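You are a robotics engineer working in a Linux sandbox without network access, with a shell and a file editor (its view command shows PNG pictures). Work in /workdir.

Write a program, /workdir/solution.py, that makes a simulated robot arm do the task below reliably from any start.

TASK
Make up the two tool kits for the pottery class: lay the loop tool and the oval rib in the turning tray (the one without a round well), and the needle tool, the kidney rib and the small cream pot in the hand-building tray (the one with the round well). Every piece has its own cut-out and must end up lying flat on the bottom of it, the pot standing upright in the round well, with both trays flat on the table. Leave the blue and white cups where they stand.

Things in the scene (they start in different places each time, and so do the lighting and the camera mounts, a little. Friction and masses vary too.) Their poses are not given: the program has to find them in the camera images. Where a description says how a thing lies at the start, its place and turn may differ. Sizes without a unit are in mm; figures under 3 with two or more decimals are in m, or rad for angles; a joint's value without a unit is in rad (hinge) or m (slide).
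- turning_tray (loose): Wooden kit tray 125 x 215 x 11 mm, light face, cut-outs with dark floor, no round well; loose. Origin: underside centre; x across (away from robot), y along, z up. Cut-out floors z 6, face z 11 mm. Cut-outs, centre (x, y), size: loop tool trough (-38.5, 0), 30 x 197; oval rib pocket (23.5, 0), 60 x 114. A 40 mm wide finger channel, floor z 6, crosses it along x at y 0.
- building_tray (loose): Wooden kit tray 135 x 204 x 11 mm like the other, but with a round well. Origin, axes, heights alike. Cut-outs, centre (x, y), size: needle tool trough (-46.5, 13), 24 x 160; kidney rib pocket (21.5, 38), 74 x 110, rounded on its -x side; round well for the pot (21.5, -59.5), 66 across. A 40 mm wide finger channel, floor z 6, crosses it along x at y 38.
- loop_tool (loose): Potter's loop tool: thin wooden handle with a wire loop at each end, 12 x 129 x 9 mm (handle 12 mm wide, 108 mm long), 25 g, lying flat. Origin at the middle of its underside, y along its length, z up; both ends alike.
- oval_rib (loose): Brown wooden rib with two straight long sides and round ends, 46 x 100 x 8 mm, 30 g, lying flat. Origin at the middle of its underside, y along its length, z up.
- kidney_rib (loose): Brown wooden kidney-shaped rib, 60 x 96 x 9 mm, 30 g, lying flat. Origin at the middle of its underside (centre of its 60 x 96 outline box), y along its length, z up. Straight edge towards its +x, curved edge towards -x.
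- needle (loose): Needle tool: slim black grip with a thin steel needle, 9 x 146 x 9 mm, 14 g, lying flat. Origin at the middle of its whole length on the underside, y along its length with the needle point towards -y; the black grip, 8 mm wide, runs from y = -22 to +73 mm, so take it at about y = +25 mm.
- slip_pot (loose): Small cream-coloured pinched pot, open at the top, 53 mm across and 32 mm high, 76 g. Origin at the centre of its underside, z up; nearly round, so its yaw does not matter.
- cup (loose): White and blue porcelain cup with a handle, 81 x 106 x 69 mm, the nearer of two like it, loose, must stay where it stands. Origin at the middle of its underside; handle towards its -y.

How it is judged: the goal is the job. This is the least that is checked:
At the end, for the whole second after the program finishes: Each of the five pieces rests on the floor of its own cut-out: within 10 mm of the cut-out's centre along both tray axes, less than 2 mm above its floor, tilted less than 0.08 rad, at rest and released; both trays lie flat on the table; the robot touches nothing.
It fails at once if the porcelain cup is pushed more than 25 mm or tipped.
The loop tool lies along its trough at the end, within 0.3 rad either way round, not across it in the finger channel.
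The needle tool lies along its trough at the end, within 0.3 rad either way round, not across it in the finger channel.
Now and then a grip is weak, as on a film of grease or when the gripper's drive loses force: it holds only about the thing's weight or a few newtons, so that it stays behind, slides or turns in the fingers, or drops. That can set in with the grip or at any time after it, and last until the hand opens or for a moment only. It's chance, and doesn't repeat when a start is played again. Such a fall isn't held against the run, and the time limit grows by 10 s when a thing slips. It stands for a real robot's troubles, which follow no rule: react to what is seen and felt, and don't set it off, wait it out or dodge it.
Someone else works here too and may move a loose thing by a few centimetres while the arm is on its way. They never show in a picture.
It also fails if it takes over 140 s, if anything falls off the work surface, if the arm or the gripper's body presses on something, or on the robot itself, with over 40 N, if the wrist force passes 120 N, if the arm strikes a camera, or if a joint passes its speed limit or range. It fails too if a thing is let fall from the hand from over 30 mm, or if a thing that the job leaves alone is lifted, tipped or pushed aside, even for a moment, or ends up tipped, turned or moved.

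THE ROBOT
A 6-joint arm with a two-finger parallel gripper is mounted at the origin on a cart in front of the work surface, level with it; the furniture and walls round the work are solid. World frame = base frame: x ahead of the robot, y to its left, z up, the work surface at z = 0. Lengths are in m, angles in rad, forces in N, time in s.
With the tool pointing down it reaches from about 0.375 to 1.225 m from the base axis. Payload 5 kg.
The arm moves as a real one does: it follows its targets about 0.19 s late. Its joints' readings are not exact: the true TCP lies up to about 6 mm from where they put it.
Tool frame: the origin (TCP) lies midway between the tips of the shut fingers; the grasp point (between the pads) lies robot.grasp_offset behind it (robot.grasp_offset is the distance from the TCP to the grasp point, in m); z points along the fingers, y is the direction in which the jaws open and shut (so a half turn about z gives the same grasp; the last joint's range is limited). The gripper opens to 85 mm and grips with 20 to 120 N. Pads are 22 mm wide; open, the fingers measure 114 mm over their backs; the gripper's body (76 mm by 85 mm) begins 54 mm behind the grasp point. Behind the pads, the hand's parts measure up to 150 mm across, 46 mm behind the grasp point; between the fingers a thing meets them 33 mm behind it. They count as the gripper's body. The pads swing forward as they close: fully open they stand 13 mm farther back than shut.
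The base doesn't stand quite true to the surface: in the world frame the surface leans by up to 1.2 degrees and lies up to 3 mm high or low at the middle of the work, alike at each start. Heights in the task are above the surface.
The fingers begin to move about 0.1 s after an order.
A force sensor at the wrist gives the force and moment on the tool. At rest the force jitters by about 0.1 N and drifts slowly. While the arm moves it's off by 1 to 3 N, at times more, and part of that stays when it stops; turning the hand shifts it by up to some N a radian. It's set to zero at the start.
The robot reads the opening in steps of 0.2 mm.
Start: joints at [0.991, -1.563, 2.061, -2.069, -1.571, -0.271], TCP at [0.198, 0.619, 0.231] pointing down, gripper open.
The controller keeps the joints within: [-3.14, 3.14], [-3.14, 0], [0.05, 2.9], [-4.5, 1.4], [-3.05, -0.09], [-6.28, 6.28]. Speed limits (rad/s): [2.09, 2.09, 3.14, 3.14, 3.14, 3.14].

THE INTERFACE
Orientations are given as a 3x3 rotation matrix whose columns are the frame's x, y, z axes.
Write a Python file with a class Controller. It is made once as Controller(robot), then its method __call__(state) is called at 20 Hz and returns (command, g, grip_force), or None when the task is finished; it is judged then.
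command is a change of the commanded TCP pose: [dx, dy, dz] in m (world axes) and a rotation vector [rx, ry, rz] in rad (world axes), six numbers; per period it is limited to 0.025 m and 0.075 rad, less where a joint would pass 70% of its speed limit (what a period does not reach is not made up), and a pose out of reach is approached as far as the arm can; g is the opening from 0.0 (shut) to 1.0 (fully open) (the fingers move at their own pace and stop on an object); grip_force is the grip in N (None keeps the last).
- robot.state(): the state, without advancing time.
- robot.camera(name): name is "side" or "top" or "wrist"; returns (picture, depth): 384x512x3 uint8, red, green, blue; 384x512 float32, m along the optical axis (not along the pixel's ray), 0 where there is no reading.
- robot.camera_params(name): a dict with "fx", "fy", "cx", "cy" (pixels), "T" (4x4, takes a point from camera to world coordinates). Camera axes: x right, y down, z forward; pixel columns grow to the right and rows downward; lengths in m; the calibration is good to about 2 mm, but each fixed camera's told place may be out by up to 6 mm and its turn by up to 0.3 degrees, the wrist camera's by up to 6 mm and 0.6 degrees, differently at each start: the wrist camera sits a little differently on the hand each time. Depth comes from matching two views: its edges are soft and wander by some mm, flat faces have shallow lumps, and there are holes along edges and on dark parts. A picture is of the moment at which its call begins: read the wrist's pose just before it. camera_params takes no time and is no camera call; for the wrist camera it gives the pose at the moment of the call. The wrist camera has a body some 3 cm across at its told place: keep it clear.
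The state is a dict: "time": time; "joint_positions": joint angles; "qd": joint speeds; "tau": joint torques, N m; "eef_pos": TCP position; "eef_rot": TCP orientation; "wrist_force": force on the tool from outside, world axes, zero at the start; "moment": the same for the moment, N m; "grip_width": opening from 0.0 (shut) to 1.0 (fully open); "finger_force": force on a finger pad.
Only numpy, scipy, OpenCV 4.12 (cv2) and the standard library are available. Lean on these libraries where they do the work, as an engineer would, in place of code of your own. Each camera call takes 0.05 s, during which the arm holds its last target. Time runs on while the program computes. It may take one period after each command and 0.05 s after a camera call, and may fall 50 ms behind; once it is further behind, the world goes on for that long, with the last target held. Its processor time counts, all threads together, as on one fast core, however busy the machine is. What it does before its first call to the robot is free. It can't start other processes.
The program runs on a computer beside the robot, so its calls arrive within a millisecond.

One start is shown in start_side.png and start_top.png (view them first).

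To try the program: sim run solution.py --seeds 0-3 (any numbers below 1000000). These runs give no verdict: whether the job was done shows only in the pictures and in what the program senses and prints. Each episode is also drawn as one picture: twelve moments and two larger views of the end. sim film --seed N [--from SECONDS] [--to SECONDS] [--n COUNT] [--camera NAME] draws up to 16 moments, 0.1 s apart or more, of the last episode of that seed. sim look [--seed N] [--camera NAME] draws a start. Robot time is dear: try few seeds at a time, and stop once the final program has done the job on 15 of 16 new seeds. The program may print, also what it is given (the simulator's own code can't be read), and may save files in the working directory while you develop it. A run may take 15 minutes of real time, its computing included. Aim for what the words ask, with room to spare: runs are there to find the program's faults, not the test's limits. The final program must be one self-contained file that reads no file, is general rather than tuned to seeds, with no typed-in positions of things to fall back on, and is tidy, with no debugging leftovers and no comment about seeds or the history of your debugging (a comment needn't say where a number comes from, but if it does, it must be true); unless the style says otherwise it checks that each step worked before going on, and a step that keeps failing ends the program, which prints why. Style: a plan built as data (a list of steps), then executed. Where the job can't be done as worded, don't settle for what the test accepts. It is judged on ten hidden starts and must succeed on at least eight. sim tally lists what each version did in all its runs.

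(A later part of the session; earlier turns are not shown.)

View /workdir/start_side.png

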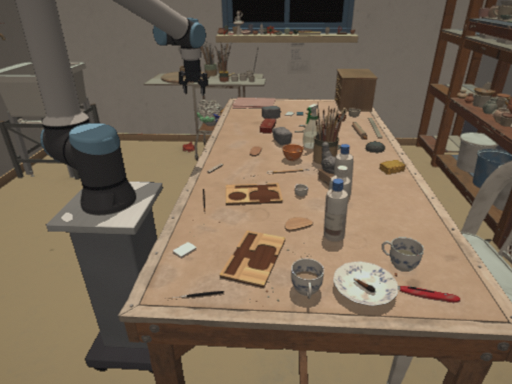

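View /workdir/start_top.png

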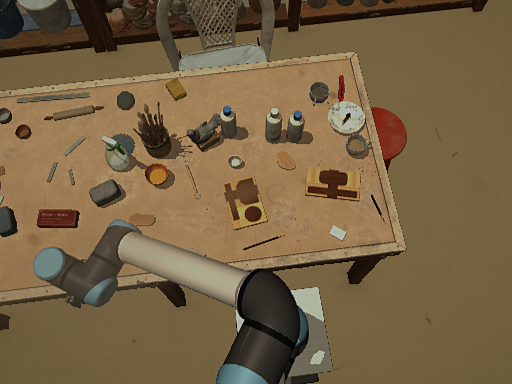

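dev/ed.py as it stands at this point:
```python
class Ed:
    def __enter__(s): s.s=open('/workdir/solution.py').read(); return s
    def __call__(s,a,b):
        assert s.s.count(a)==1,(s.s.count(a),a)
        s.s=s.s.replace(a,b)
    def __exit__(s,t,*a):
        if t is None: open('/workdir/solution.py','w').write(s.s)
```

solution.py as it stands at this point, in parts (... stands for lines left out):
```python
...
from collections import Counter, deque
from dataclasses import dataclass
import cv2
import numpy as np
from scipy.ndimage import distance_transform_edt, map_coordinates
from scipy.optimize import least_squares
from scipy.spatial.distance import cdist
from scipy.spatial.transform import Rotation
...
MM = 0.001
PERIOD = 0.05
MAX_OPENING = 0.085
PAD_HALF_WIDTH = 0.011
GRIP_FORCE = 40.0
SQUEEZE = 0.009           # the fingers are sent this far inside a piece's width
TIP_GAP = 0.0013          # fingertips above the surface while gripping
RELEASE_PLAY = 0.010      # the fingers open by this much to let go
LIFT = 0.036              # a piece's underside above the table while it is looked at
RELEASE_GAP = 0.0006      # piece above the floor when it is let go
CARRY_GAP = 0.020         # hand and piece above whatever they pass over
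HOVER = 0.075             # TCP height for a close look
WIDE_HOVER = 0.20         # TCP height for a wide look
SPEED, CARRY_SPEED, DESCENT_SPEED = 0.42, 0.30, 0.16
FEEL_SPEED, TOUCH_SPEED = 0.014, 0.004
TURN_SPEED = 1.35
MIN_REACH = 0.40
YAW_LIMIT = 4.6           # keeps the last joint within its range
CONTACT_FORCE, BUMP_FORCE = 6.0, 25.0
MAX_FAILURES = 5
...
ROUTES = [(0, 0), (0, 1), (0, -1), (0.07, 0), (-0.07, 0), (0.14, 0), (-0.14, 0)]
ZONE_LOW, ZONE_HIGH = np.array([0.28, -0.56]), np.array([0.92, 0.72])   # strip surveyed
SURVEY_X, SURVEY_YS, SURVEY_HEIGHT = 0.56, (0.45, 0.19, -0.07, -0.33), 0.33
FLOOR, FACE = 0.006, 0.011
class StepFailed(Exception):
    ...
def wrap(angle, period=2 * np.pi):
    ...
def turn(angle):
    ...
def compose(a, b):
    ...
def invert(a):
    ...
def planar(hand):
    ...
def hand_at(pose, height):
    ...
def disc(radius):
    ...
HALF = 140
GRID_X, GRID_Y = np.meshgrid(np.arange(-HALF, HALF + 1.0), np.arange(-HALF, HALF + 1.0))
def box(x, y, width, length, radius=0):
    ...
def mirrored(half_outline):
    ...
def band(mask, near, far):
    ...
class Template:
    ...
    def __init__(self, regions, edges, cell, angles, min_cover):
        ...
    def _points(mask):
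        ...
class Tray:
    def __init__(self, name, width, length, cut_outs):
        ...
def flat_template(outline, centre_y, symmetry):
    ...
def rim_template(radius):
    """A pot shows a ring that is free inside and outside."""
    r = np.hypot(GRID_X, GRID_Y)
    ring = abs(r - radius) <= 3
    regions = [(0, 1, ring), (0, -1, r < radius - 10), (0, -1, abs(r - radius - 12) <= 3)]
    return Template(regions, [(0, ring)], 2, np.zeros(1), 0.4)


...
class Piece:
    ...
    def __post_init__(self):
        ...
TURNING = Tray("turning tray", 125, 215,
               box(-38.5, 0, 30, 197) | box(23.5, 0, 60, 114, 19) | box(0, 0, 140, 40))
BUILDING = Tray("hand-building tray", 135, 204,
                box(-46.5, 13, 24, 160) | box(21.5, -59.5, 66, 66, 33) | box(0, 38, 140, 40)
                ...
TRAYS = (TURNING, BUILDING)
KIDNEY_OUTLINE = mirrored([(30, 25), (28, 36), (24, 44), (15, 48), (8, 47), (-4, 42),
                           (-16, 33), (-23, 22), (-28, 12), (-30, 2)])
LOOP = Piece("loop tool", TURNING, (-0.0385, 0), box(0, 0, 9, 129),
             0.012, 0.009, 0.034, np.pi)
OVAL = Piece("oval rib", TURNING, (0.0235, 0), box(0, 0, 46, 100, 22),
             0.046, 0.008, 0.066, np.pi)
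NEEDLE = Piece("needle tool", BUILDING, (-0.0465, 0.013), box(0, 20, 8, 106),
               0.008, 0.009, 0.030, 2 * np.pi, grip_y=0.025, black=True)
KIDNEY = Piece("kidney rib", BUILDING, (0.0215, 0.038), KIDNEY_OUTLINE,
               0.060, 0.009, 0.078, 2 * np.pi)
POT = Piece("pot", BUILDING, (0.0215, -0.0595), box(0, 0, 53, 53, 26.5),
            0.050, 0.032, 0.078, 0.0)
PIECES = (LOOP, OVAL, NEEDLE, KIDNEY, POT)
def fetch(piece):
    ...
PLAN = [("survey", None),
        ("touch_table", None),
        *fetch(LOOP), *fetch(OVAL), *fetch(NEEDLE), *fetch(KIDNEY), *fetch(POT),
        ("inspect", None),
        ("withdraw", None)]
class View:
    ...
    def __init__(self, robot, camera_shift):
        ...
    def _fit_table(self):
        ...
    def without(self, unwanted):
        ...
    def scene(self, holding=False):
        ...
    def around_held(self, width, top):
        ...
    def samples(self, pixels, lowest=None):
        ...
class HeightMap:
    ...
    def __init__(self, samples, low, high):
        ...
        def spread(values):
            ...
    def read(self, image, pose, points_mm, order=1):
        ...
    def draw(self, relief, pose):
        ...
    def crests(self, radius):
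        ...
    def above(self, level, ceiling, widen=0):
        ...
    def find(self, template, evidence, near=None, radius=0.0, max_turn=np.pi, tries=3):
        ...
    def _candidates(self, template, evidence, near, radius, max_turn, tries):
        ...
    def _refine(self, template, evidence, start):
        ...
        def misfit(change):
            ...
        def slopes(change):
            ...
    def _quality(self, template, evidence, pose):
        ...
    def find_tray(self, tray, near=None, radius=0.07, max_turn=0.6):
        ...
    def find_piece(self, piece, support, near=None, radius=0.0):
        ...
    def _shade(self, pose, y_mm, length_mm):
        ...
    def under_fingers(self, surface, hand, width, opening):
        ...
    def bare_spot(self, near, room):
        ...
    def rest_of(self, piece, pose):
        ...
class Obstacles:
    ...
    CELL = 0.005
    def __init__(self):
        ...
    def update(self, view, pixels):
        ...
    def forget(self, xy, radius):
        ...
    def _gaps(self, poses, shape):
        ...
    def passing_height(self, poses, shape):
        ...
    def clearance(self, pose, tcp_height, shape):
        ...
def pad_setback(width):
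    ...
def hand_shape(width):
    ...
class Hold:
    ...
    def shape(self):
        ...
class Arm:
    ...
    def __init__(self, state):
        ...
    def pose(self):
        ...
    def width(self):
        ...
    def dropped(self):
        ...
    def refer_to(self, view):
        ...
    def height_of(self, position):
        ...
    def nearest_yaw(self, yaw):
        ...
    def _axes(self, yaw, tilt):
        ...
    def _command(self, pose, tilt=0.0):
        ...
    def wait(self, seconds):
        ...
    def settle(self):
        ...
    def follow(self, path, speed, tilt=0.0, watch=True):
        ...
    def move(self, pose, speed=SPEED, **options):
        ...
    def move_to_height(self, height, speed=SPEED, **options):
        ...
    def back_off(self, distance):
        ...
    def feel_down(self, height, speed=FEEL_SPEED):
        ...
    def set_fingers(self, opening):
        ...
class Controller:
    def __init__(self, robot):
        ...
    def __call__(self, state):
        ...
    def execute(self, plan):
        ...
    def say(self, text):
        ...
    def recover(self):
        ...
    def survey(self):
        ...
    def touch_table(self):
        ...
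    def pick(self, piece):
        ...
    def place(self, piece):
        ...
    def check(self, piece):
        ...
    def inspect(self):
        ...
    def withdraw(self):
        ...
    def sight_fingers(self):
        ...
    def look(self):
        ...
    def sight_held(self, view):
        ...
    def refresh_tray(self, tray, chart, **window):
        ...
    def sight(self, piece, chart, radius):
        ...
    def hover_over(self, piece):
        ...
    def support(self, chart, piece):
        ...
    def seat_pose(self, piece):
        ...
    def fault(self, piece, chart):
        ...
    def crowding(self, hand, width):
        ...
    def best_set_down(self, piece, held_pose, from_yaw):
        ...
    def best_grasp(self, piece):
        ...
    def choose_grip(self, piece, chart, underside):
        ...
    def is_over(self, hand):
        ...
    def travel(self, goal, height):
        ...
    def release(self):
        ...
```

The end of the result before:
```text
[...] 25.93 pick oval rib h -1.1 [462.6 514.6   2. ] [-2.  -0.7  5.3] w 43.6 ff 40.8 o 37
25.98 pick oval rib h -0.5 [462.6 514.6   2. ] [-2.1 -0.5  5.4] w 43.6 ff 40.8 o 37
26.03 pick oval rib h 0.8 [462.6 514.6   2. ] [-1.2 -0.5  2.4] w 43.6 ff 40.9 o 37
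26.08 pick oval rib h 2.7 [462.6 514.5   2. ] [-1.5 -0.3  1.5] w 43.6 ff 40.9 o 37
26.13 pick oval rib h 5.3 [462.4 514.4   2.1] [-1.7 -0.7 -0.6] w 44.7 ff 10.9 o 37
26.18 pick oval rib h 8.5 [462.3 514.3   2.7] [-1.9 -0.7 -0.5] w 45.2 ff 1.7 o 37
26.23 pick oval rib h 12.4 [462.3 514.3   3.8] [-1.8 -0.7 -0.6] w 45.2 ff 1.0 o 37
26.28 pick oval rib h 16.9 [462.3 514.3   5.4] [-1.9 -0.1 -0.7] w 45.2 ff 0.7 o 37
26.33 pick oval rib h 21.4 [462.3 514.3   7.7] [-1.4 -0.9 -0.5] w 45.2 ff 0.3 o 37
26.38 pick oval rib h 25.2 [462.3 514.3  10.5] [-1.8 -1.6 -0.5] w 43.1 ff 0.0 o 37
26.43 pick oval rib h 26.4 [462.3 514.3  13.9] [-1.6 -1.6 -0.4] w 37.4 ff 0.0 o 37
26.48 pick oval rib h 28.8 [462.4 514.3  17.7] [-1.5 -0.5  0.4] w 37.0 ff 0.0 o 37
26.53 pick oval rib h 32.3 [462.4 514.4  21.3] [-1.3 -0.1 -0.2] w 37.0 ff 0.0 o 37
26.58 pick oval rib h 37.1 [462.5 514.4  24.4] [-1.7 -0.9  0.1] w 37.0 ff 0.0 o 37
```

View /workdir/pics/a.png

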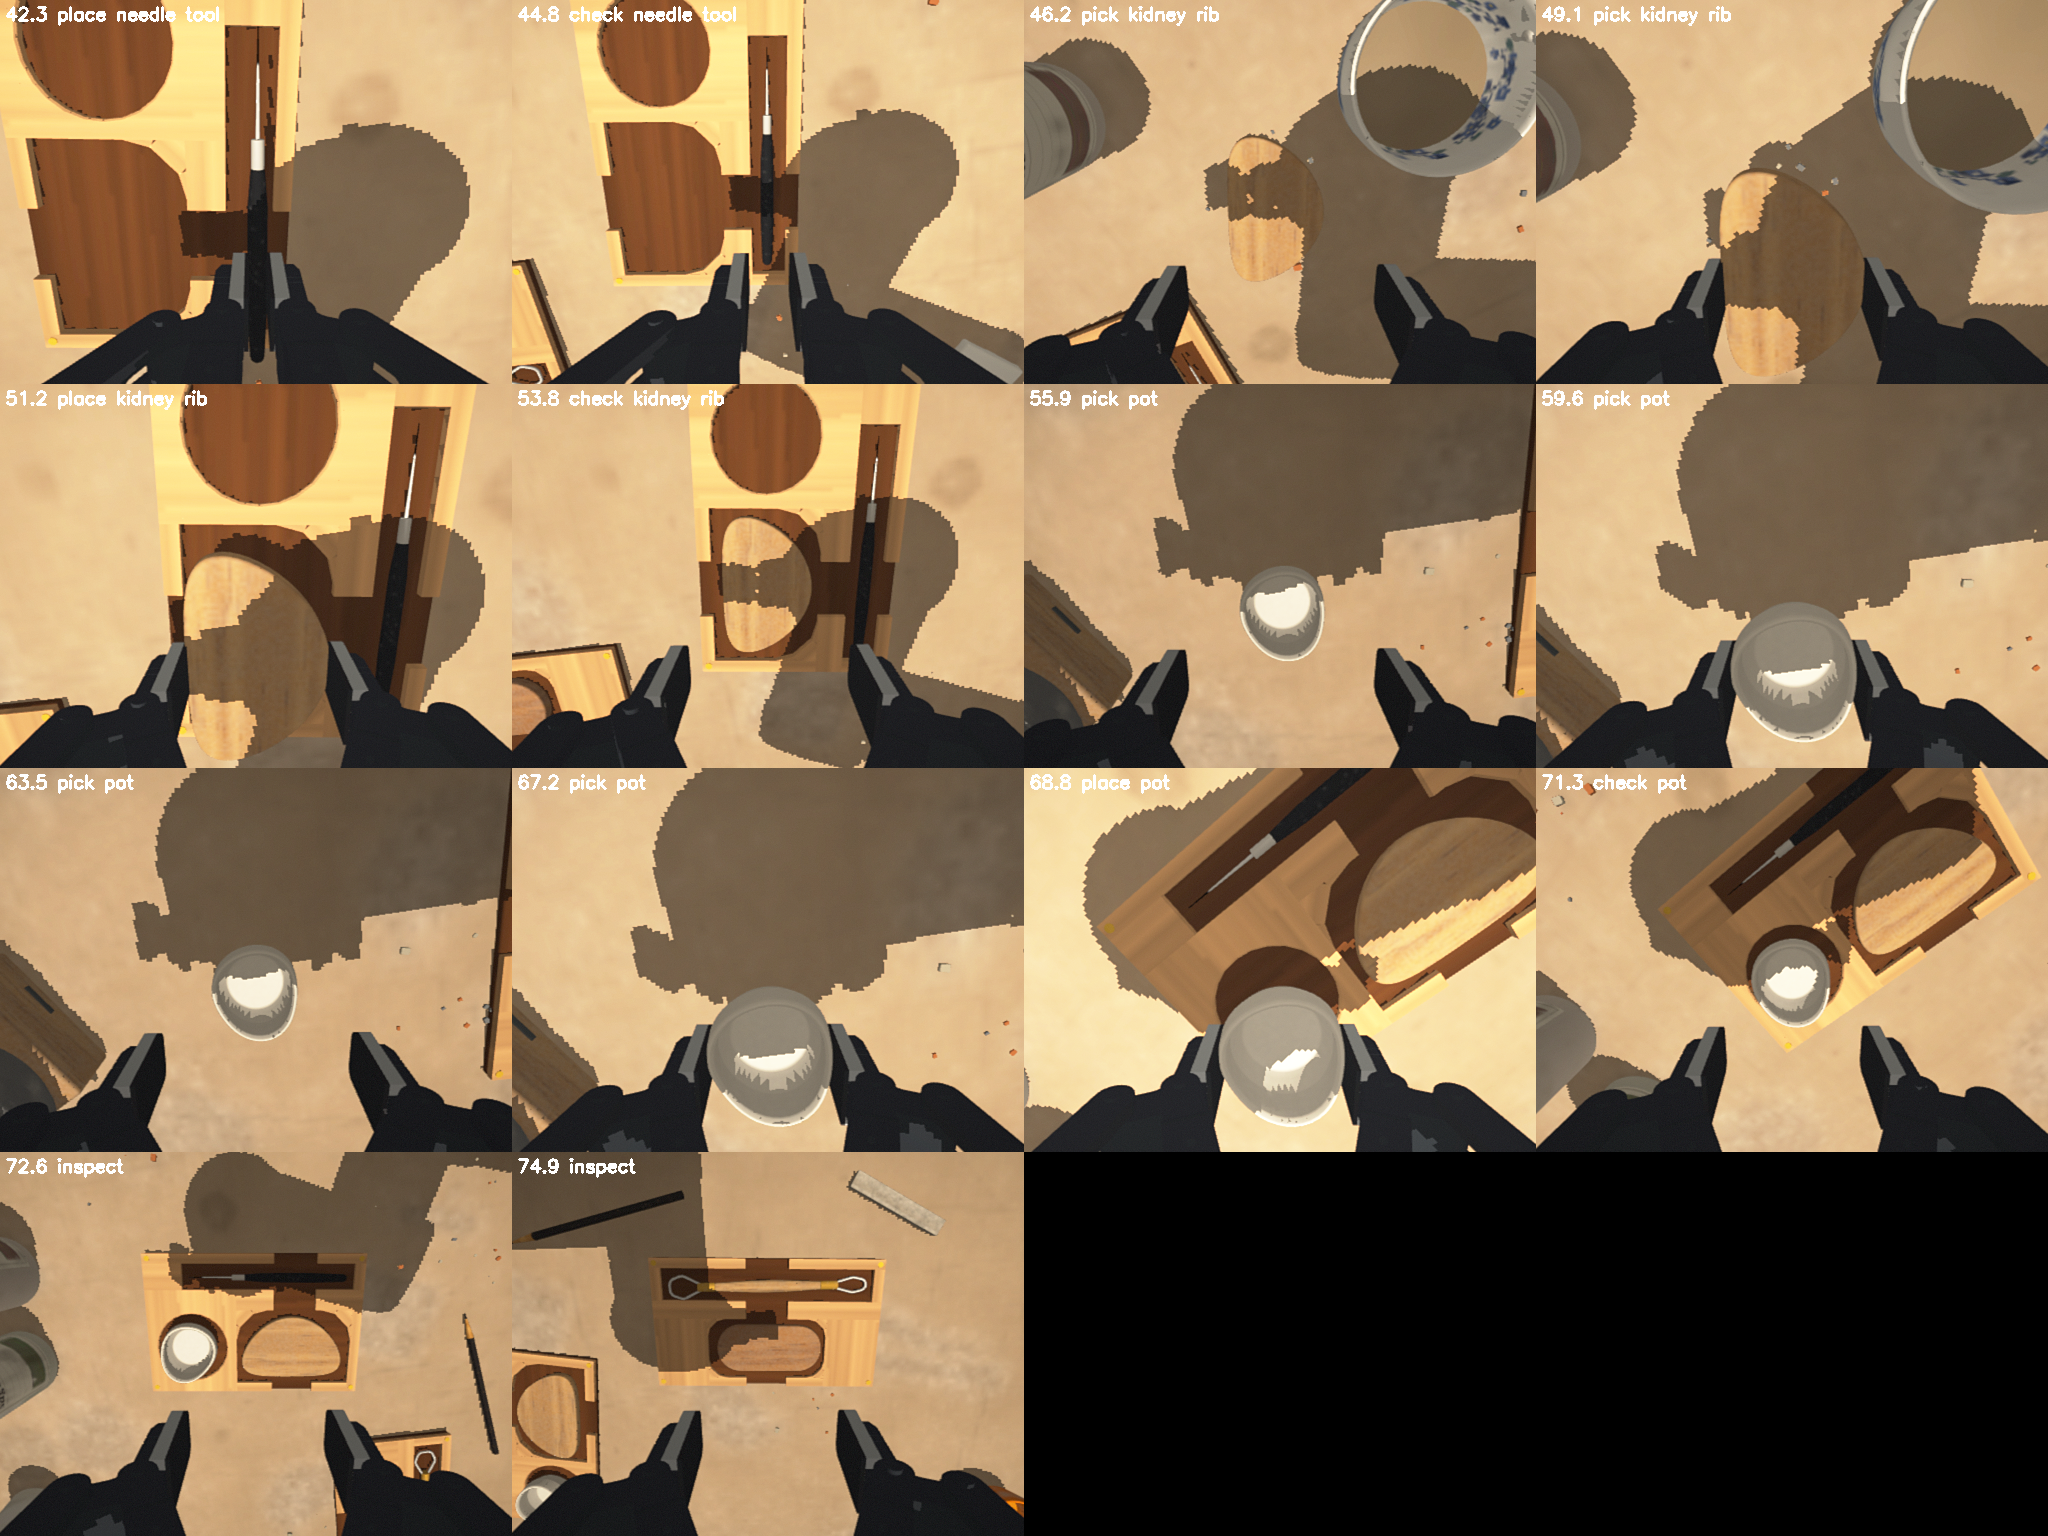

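```bash
cd /workdir; cat > dev/off2.py <<'E'
import sys,pickle,time,numpy as np,cv2,glob
sys.path.insert(0,'/workdir')
import solution as S
np.set_printoptions(precision=4,suppress=True)
class R:
    def __init__(s,v): s.v=v
    def state(s): return s.v[1]
    def camera_params(s,n): return s.v[2]
    def camera(s,n): return s.v[3],s.v[4]
P={p.name:p for p in S.PIECES};o=[]
oq=S.HeightMap._quality
def q(s,t,e,p):
    r=oq(s,t,e,p);a=[(round(float(g*v[v!=0].mean()),2) if (v!=0).mean()>.15 else None) for c,g,pt in t.regions for v in [s.read(e[c],p,pt,0)]];print("   ",round(r,2),a)
    im=cv2.cvtColor(((e[0]+1)*127).astype('u1'),cv2.COLOR_GRAY2BGR);im=cv2.resize(im[50:210,50:210],None,fx=2,fy=2,interpolation=0)
    for c,g,pt in t.regions:
        for x,y in ((pt@S.turn(p[2]).T+(p[:2]-s.origin)*1e3-50)*2+1).astype(int)[::3]: cv2.circle(im,(x,y),0,(0,200,0) if g>0 else (0,0,255))
    o.append(im);return r
S.HeightMap._quality=q
for f in sys.argv[1:]:
  V,L=pickle.load(open(f,'rb'))
  for v in V:
    if v[6]:
        c=S.Controller(R(v));c.arm=S.Arm(v[1]);c.arm.hold=S.Hold(P[v[6][0]],*v[6][1:]);w=S.View(R(v),v[5]);c.arm.refer_to(w);print('%.1f'%v[1]['time'],v[0],end='')
        try:c.sight_held(w)
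        except S.StepFailed as e:print(e)
o=o[:30]
while len(o)%6:o.append(o[0]*0)
cv2.imwrite('pics/a.png',np.vstack([np.hstack(o[i:i+6]) for i in range(0,len(o),6)]))
E
python3 dev/off2.py dev/data/run_354004.pkl
```

View /workdir/pics/a.png

```text
18.1 pick loop tool    0.67 [None, 1.0, 0.94, None, 1.0, 1.0, 1.0, 1.0, 1.0, 0.99, 0.97]
19.9 place loop tool    0.68 [1.0, 1.0, 1.0, 1.0, 0.99, 1.0, 1.0, 1.0, 0.88, 1.0, 1.0]
30.1 pick oval rib    0.75 [0.92, 1.0, 1.0, 0.89, 0.74, 1.0, 1.0, 1.0, 1.0, 1.0, 1.0]
31.9 place oval rib    0.79 [0.91, 1.0, 1.0, 0.89, 0.94, 1.0, 1.0, 1.0, 1.0, 1.0, 1.0]
39.8 pick needle tool    0.72 [1.0, 1.0, 0.89, 1.0, 1.0, 1.0, 1.0, 1.0, 0.93, 1.0, None]
42.3 place needle tool    0.74 [1.0, 1.0, 0.81, 1.0, 1.0, 1.0, 1.0, 1.0, 0.99, 1.0, 1.0]
49.1 pick kidney rib    0.84 [1.0, 0.92, 1.0, 1.0, 1.0, 1.0, 1.0, 1.0, 1.0, 0.96, 0.96]
51.2 place kidney rib    0.83 [1.0, 0.94, 1.0, 1.0, 1.0, 1.0, 1.0, 1.0, 1.0, 0.97, 0.96]
59.6 pick pot    0.0 [0.2, 1.0, 0.6]
the piece has turned or slid in the fingers
67.2 pick pot    0.53 [0.23, 1.0, 0.6]
68.8 place pot    0.52 [0.24, 1.0, 0.58]
```

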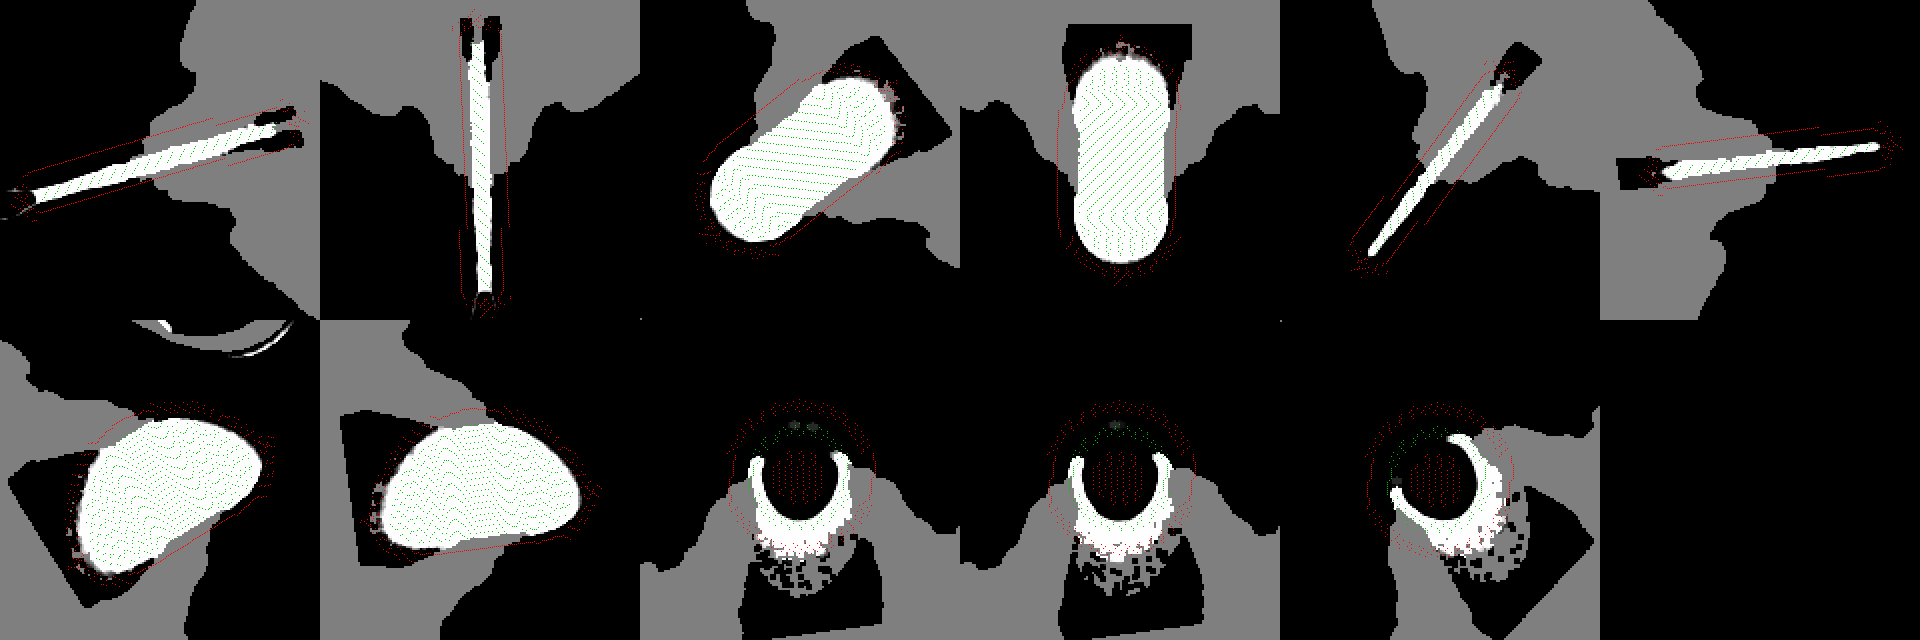

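```bash
cd /workdir/dev; python3 - <<'E'
from ed import Ed
with Ed() as r:
    r('''        chart = HeightMap([view.samples(pixels, lowest=underside - 0.004)],
                          view.hand[:2] - 0.13, view.hand[:2] + 0.13)
        evidence = [chart.above(underside + piece.rise - 0.002, np.inf, piece.widen)]
''','''        level = underside + piece.rise - 0.001
        chart = HeightMap([view.samples(pixels, lowest=level - 0.004)],
                          view.hand[:2] - 0.13, view.hand[:2] + 0.13)
        evidence = [chart.above(level, np.inf, piece.widen)]
''')
    r('''0.028 if self.round else self.height   # a thin rim shows lower than it is''','''0.028 if self.round else 0.009   # its height as the depth camera shows it''')
    r('TIP_GAP = 0.0013 ','TIP_GAP = 0.0018 ')
E
cd ..;python3 dev/off2.py dev/data/run_354004.pkl
```

View /workdir/pics/a.png

```text
18.1 pick loop tool    0.66 [None, 0.98, 0.89, None, 1.0, 1.0, 1.0, 1.0, 1.0, 0.98, 0.98]
19.9 place loop tool    0.66 [None, 1.0, 0.97, None, 1.0, 1.0, 1.0, 1.0, 1.0, 1.0, 1.0]
30.1 pick oval rib    0.82 [1.0, 1.0, 1.0, 0.93, 0.97, 1.0, 1.0, 1.0, 1.0, 1.0, 1.0]
31.9 place oval rib    0.84 [0.98, 1.0, 1.0, 0.98, 0.99, 1.0, 1.0, 1.0, 1.0, 1.0, 1.0]
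39.8 pick needle tool    0.73 [1.0, 1.0, 0.82, 1.0, 1.0, 1.0, 1.0, 1.0, 0.96, 1.0, None]
42.3 place needle tool    0.74 [1.0, 1.0, 0.82, 1.0, 1.0, 1.0, 1.0, 1.0, 0.96, 1.0, 1.0]
49.1 pick kidney rib    0.86 [1.0, 0.97, 1.0, 1.0, 1.0, 1.0, 1.0, 1.0, 1.0, 0.99, 0.99]
51.2 place kidney rib    0.86 [1.0, 1.0, 1.0, 1.0, 1.0, 1.0, 1.0, 1.0, 1.0, 0.99, 0.99]
59.6 pick pot    0.69 [0.86, 1.0, 0.53]
67.2 pick pot    0.67 [0.82, 1.0, 0.46]
68.8 place pot    0.68 [0.88, 1.0, 0.48]
```

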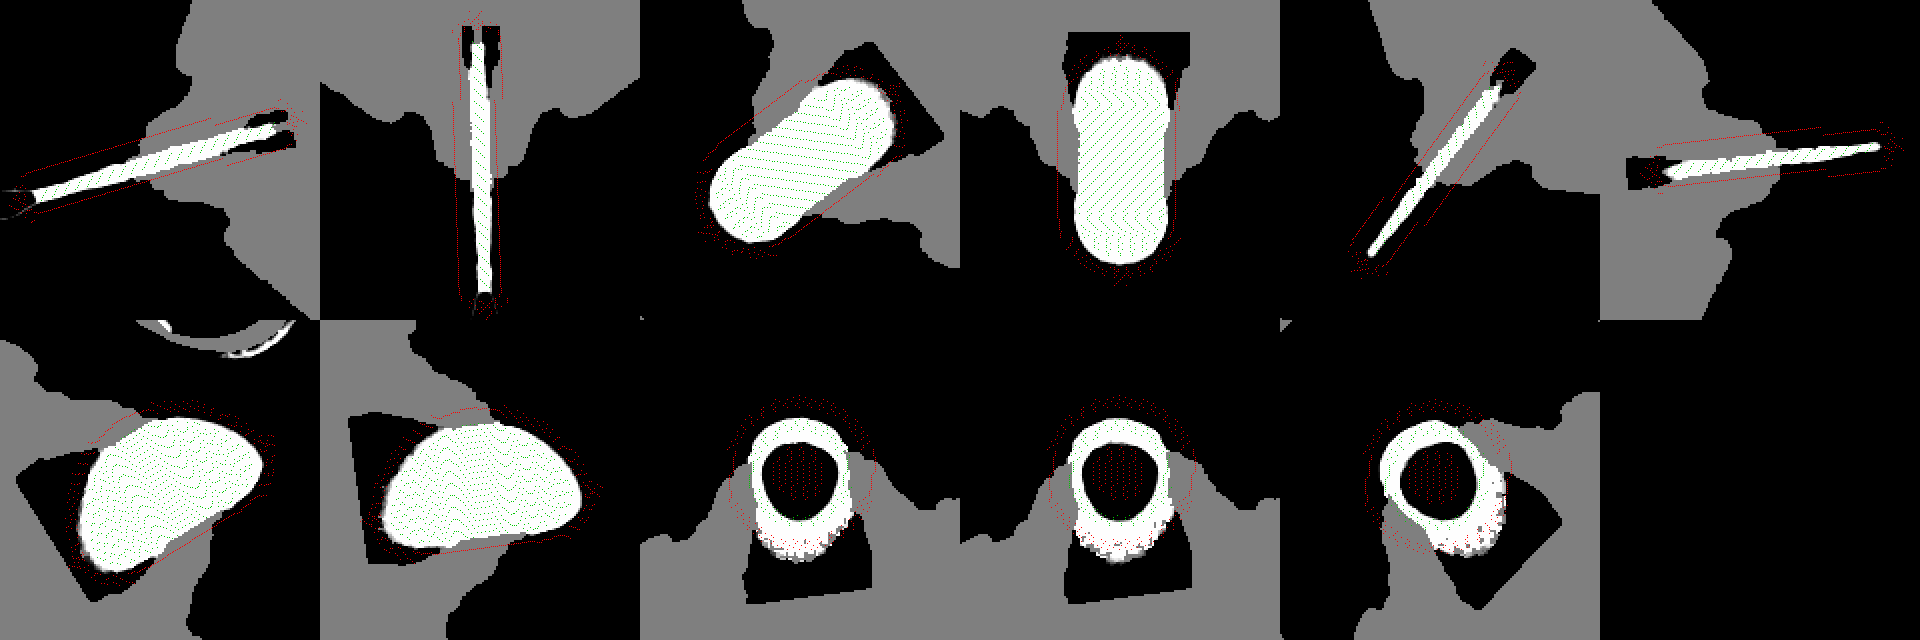

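```bash
cd /workdir; sed -i 's/abs(r - radius - 12) <= 3/abs(r - radius - 18) <= 3/' solution.py; python3 dev/off2.py dev/data/run_354004.pkl | tail -3; cat solution.py dev/tail.py > dev/dbg.py; sim run dev/dbg.py --seeds 1-4 | cut -c1-170
```

```text
59.6 pick pot    0.8 [0.86, 1.0, 0.87]
67.2 pick pot    0.78 [0.82, 1.0, 0.85]
68.8 place pot    0.8 [0.88, 1.0, 0.86]
seed 1: ran (33.37 s, 7.88 s of it while the program computed)
  peaks (forces smoothed over 0.04 s; joint_speed as a share of its limit): {'wrist_N': 1.79, 'joint_speed': 0.34}
  printed:
       5.2 s  survey: cannot find the loop tool
      11.2 s  survey: cannot find the loop tool
      17.2 s  survey: cannot find the needle tool
      23.6 s  survey: cannot find the needle tool
      29.9 s  survey: cannot find the needle tool
      32.1 s  giving up: 'survey' keeps failing (cannot find the needle tool)
    /workdir/dev/data/run_354004.pkl
seed 2: ran (73.79 s, 6.44 s of it while the program computed)
  peaks (forces smoothed over 0.04 s; joint_speed as a share of its limit): {'wrist_N': 18.73, 'joint_speed': 0.48}; upsets: ['loop_tool was moved 19 mm at 14.9 s']
  printed:
       5.2 s  survey: cannot find the pot
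      11.9 s  survey done shift [ 4.6831 -1.204   0.    ] {'turning tray': array([0.4363, 0.142 , 0.1173]), 'hand-building tray': array([ 0.5096, -0.1534,  2.6412]), 'loo
                contact at 1.9, aim -9.0
      18.9 s  touch_table done shift [ 4.6831 -1.204  -1.8786] 
      21.3 s     grip loop tool at [0.6441 0.2112 2.8397] tips 1.8 open 34 under 0.0 clear 100
      24.4 s     held loop tool moved [ 2.   0.2 -0.3] w=10.0 F=41
      26.0 s     held loop tool moved [-0.3 -0.4  0.5] w=10.0 F=41
      28.5 s     check loop tool loop tool off [ 0.1 -0.4  0.1] rest [6.122 0.002]
      30.0 s     grip oval rib at [0.6538 0.0515 2.0914] tips 1.8 open 66 under 0.0 clear 100
      32.9 s     held oval rib moved [ 0.5 -0.   0.1] w=43.8 F=41
      34.4 s     held oval rib moved [ 0.1 -0.1  0. ] w=43.8 F=41
      36.9 s     check oval rib oval rib off [-0.5  0.5  0.4] rest [6.017 0.002]
      39.3 s     grip needle tool at [ 0.6905 -0.1759  1.7998] tips 1.8 open 30 under 0.0 clear 1
      42.6 s     held needle tool moved [-1.4 -0.1 -0.7] w=7.5 F=41
      44.9 s     held needle tool moved [ 0.2 -0.1  0.5] w=7.5 F=41
      47.5 s     check needle tool needle tool off [-0.2 -1.4 -0.4] rest [5.576 0.009]
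      50.0 s     grip kidney rib at [ 0.5601  0.4265 -0.0865] tips 1.8 open 78 under 0.0 clear 49
      52.8 s     held kidney rib moved [-0.9  0.7 -0. ] w=57.2 F=43
      56.2 s     held kidney rib moved [-0.1  0.   0.1] w=57.2 F=43
      58.8 s     check kidney rib kidney rib off [-0.7  0.7 -0.6] rest [6.457 0.002]
      60.2 s     grip pot at [ 0.5464 -0.3756 -2.0681] tips 9.8 open 78 under 0.0 clear 2
      63.9 s     held pot moved [1.9 0.3 0. ] w=48.6 F=41
      65.6 s     held pot moved [0.3 0.1 0. ] w=48.6 F=41
      68.1 s     check pot pot off [-1.6 -0.9  0. ] rest [5.234 0.028]
      70.1 s     inspect needle tool off [-0.2 -0.9 -0.1] rest [5.258 0.019]
      70.1 s     inspect kidney rib off [-0.6  1.8 -0.5] rest [6.455 0.005]
      70.1 s     inspect pot off [-2.2 -2.2  0. ] rest [4.981 0.031]
      72.0 s     inspect loop tool off [ 0.5 -0.  -0.1] rest [6.108 0.002]
      72.0 s     inspect oval rib off [-0.2  1.5  0.2] rest [6.028 0.001]
      72.5 s  both kits are made up
    /workdir/dev/data/run_354004.pkl
seed 3: ran (72.6 s, 4.5 s of it while the program computed)
  peaks (forces smoothed over 0.04 s; joint_speed as a share of its limit): {'wrist_N': 16.39, 'joint_speed': 0.61}; upsets: ['loop_tool was moved 25 mm at 8.9 s']
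  printed:
       5.2 s  survey done shift [-0.1478 -0.622   0.    ] {'turning tray': array([ 0.4547, -0.1958,  0.1181]), 'hand-building tray': array([0.4662, 0.1895, 2.3467]), 'loo
                contact at -0.8, aim -9.0
      13.6 s  touch_table done shift [-0.1478 -0.622   0.8091] 
      16.1 s     grip loop tool at [0.4922 0.4345 2.7957] tips 1.8 open 34 under 0.0 clear 100
      19.2 s     held loop tool moved [ 2.7  0.4 -0.5] w=10.0 F=41
      22.0 s     held loop tool moved [-0.4 -0.   0.1] w=10.0 F=41
      24.6 s     check loop tool loop tool off [ 0.4 -3.7  0.6] rest [6.087 0.001]
      26.4 s     grip oval rib at [ 0.4174 -0.419   0.4096] tips 1.8 open 66 under 0.0 clear 100
      29.2 s     held oval rib moved [ 0.4  0.3 -0.4] w=43.8 F=41
      30.9 s     held oval rib moved [-0.1 -0.1  0.1] w=43.8 F=41
      33.4 s     check oval rib oval rib off [-0.7  0.5  0. ] rest [6.01  0.002]
      35.1 s     grip needle tool at [0.6051 0.1379 0.7369] tips 1.8 open 30 under 0.0 clear 100
      38.3 s     held needle tool moved [-0.5  0.3 -0.6] w=7.5 F=40
      39.5 s     held needle tool moved [-0.2  0.1  1.4] w=7.5 F=40
      42.0 s     check needle tool needle tool off [-0.6 -0.4 -1.4] rest [5.686 0.009]
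      43.7 s     grip kidney rib at [ 0.6098 -0.1922  0.7979] tips 1.8 open 78 under 0.0 clear 28
      46.7 s     held kidney rib moved [-0.6  0.8  0.2] w=57.2 F=43
      50.1 s     held kidney rib moved [ 0.2  0.  -0.2] w=57.2 F=43
      52.7 s     check kidney rib kidney rib off [-1.   0.1 -0.2] rest [6.539 0.005]
      55.7 s     grip pot at [ 0.6019 -0.0884  4.4383] tips 9.8 open 78 under 0.0 clear 4
      59.4 s     held pot moved [ 2.5  0.1 -0. ] w=49.0 F=41
      61.3 s     held pot moved [-0.   0.1  0. ] w=49.0 F=41
      63.8 s     check pot pot off [-0.4 -2.5  0. ] rest [5.663 0.018]
      68.5 s     inspect needle tool off [ 0.1 -0.1 -0.7] rest [5.819 0.008]
      68.5 s     inspect kidney rib off [-0.4  1.3 -0.2] rest [6.555 0.007]
      68.5 s     inspect pot off [ 0.8 -3.7  0. ] rest [4.024 0.071]
      70.7 s     inspect loop tool off [ 0.8 -2.5  1.2] rest [5.991 0.001]
      70.7 s     inspect oval rib off [-0.9  2.1  0. ] rest [6.055 0.   ]
      71.3 s  both kits are made up
    /workdir/dev/data/run_354004.pkl
seed 4: ran (75.03 s, 4.58 s of it while the program computed)
  peaks (forces smoothed over 0.04 s; joint_speed as a share of its limit): {'wrist_N': 34.29, 'joint_speed': 0.58}
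  printed:
       5.2 s  survey done shift [-0.6452 -0.0422  0.    ] {'turning tray': array([0.4805, 0.149 , 6.136 ]), 'hand-building tray': array([ 0.4933, -0.1106,  2.8964]), 'loo
                contact at 6.0, aim -9.0
      12.1 s  touch_table done shift [-0.6452 -0.0422 -6.0231] 
      14.2 s     grip loop tool at [0.5169 0.4819 3.0881] tips 1.8 open 34 under 0.0 clear 77
      17.3 s     held loop tool moved [ 2.1 -0.2  0.4] w=11.3 F=5
      19.2 s     held loop tool moved [ 8.1  0.1 -0.1] w=11.3 F=5
      21.7 s     check loop tool loop tool off [-0.3  9.9  0.2] rest [6.015 0.   ]
      21.7 s  check loop tool: it lies (-0, 10) mm off the centre of its cut-out
      22.5 s     grip loop tool at [0.4428 0.1591 4.5887] tips 7.8 open 34 under 6.0 clear 84
      25.7 s     held loop tool moved [ 2.2 -0.3  0.3] w=10.0 F=40
      26.2 s     held loop tool moved [-0.1  0.  -0.1] w=10.0 F=40
      28.7 s     check loop tool loop tool off [0.4 2.1 0.1] rest [6.09  0.001]
      31.9 s     grip oval rib at [0.6547 0.2851 1.5068] tips 1.8 open 66 under 0.0 clear 61
      34.8 s     held oval rib moved [ 0.1 -0.3  0.2] w=43.8 F=41
      36.8 s     held oval rib moved [ 0.1 -0.   0.1] w=43.8 F=41
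      39.3 s     check oval rib oval rib off [-0.4  0.1  0.1] rest [6.012 0.002]
      41.4 s     grip needle tool at [ 0.4348 -0.361  -0.0905] tips 1.8 open 30 under 0.0 clear 100
      44.5 s     held needle tool moved [-1.1 -0.2 -0.2] w=7.5 F=40
      46.3 s  place needle tool: the piece has turned or slid in the fingers
                contact at 11.2, aim 2.4
      52.0 s     grip kidney rib at [ 0.6915 -0.1459  0.9449] tips 1.8 open 78 under 0.0 clear 8
      54.9 s     held kidney rib moved [-0.1  0.4 -0.6] w=57.2 F=43
      57.7 s     held kidney rib moved [-0.2 -0.   0.5] w=57.2 F=43
      60.3 s     check kidney rib kidney rib off [-0.7 -0.  -0.3] rest [6.554 0.001]
      61.9 s     grip pot at [ 0.5965  0.118  -1.7952] tips 9.8 open 78 under 0.0 clear -1
      65.6 s     held pot moved [4.4 0.3 0. ] w=52.9 F=42
      66.9 s     held pot moved [-0. -0.  0.] w=52.9 F=42
      69.4 s     check pot pot off [-2.7 -2.4  0. ] rest [5.122 0.068]
      71.4 s     inspect needle tool off [-0.9  0.8 -1.3] rest [5.444 0.007]
      71.4 s     inspect kidney rib off [-0.7  1.5  0.3] rest [6.464 0.003]
      71.4 s     inspect pot off [-1.1 -2.3  0. ] rest [5.135 0.021]
      73.2 s     inspect loop tool off [ 0.8 -0.2 -0.2] rest [6.204 0.001]
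      73.2 s     inspect oval rib off [-0.3  1.4 -0.5] rest [5.981 0.009]
      73.7 s  both kits are made up
    /workdir/dev/data/run_354004.pkl
seed 1 drawn, picture: /workdir/pics/film_7_1.png
seed 2 drawn, picture: /workdir/pics/film_7_2.png
seed 3 drawn, picture: /workdir/pics/film_7_3.png
seed 4 drawn, picture: /workdir/pics/film_7_4.png
4 run
```

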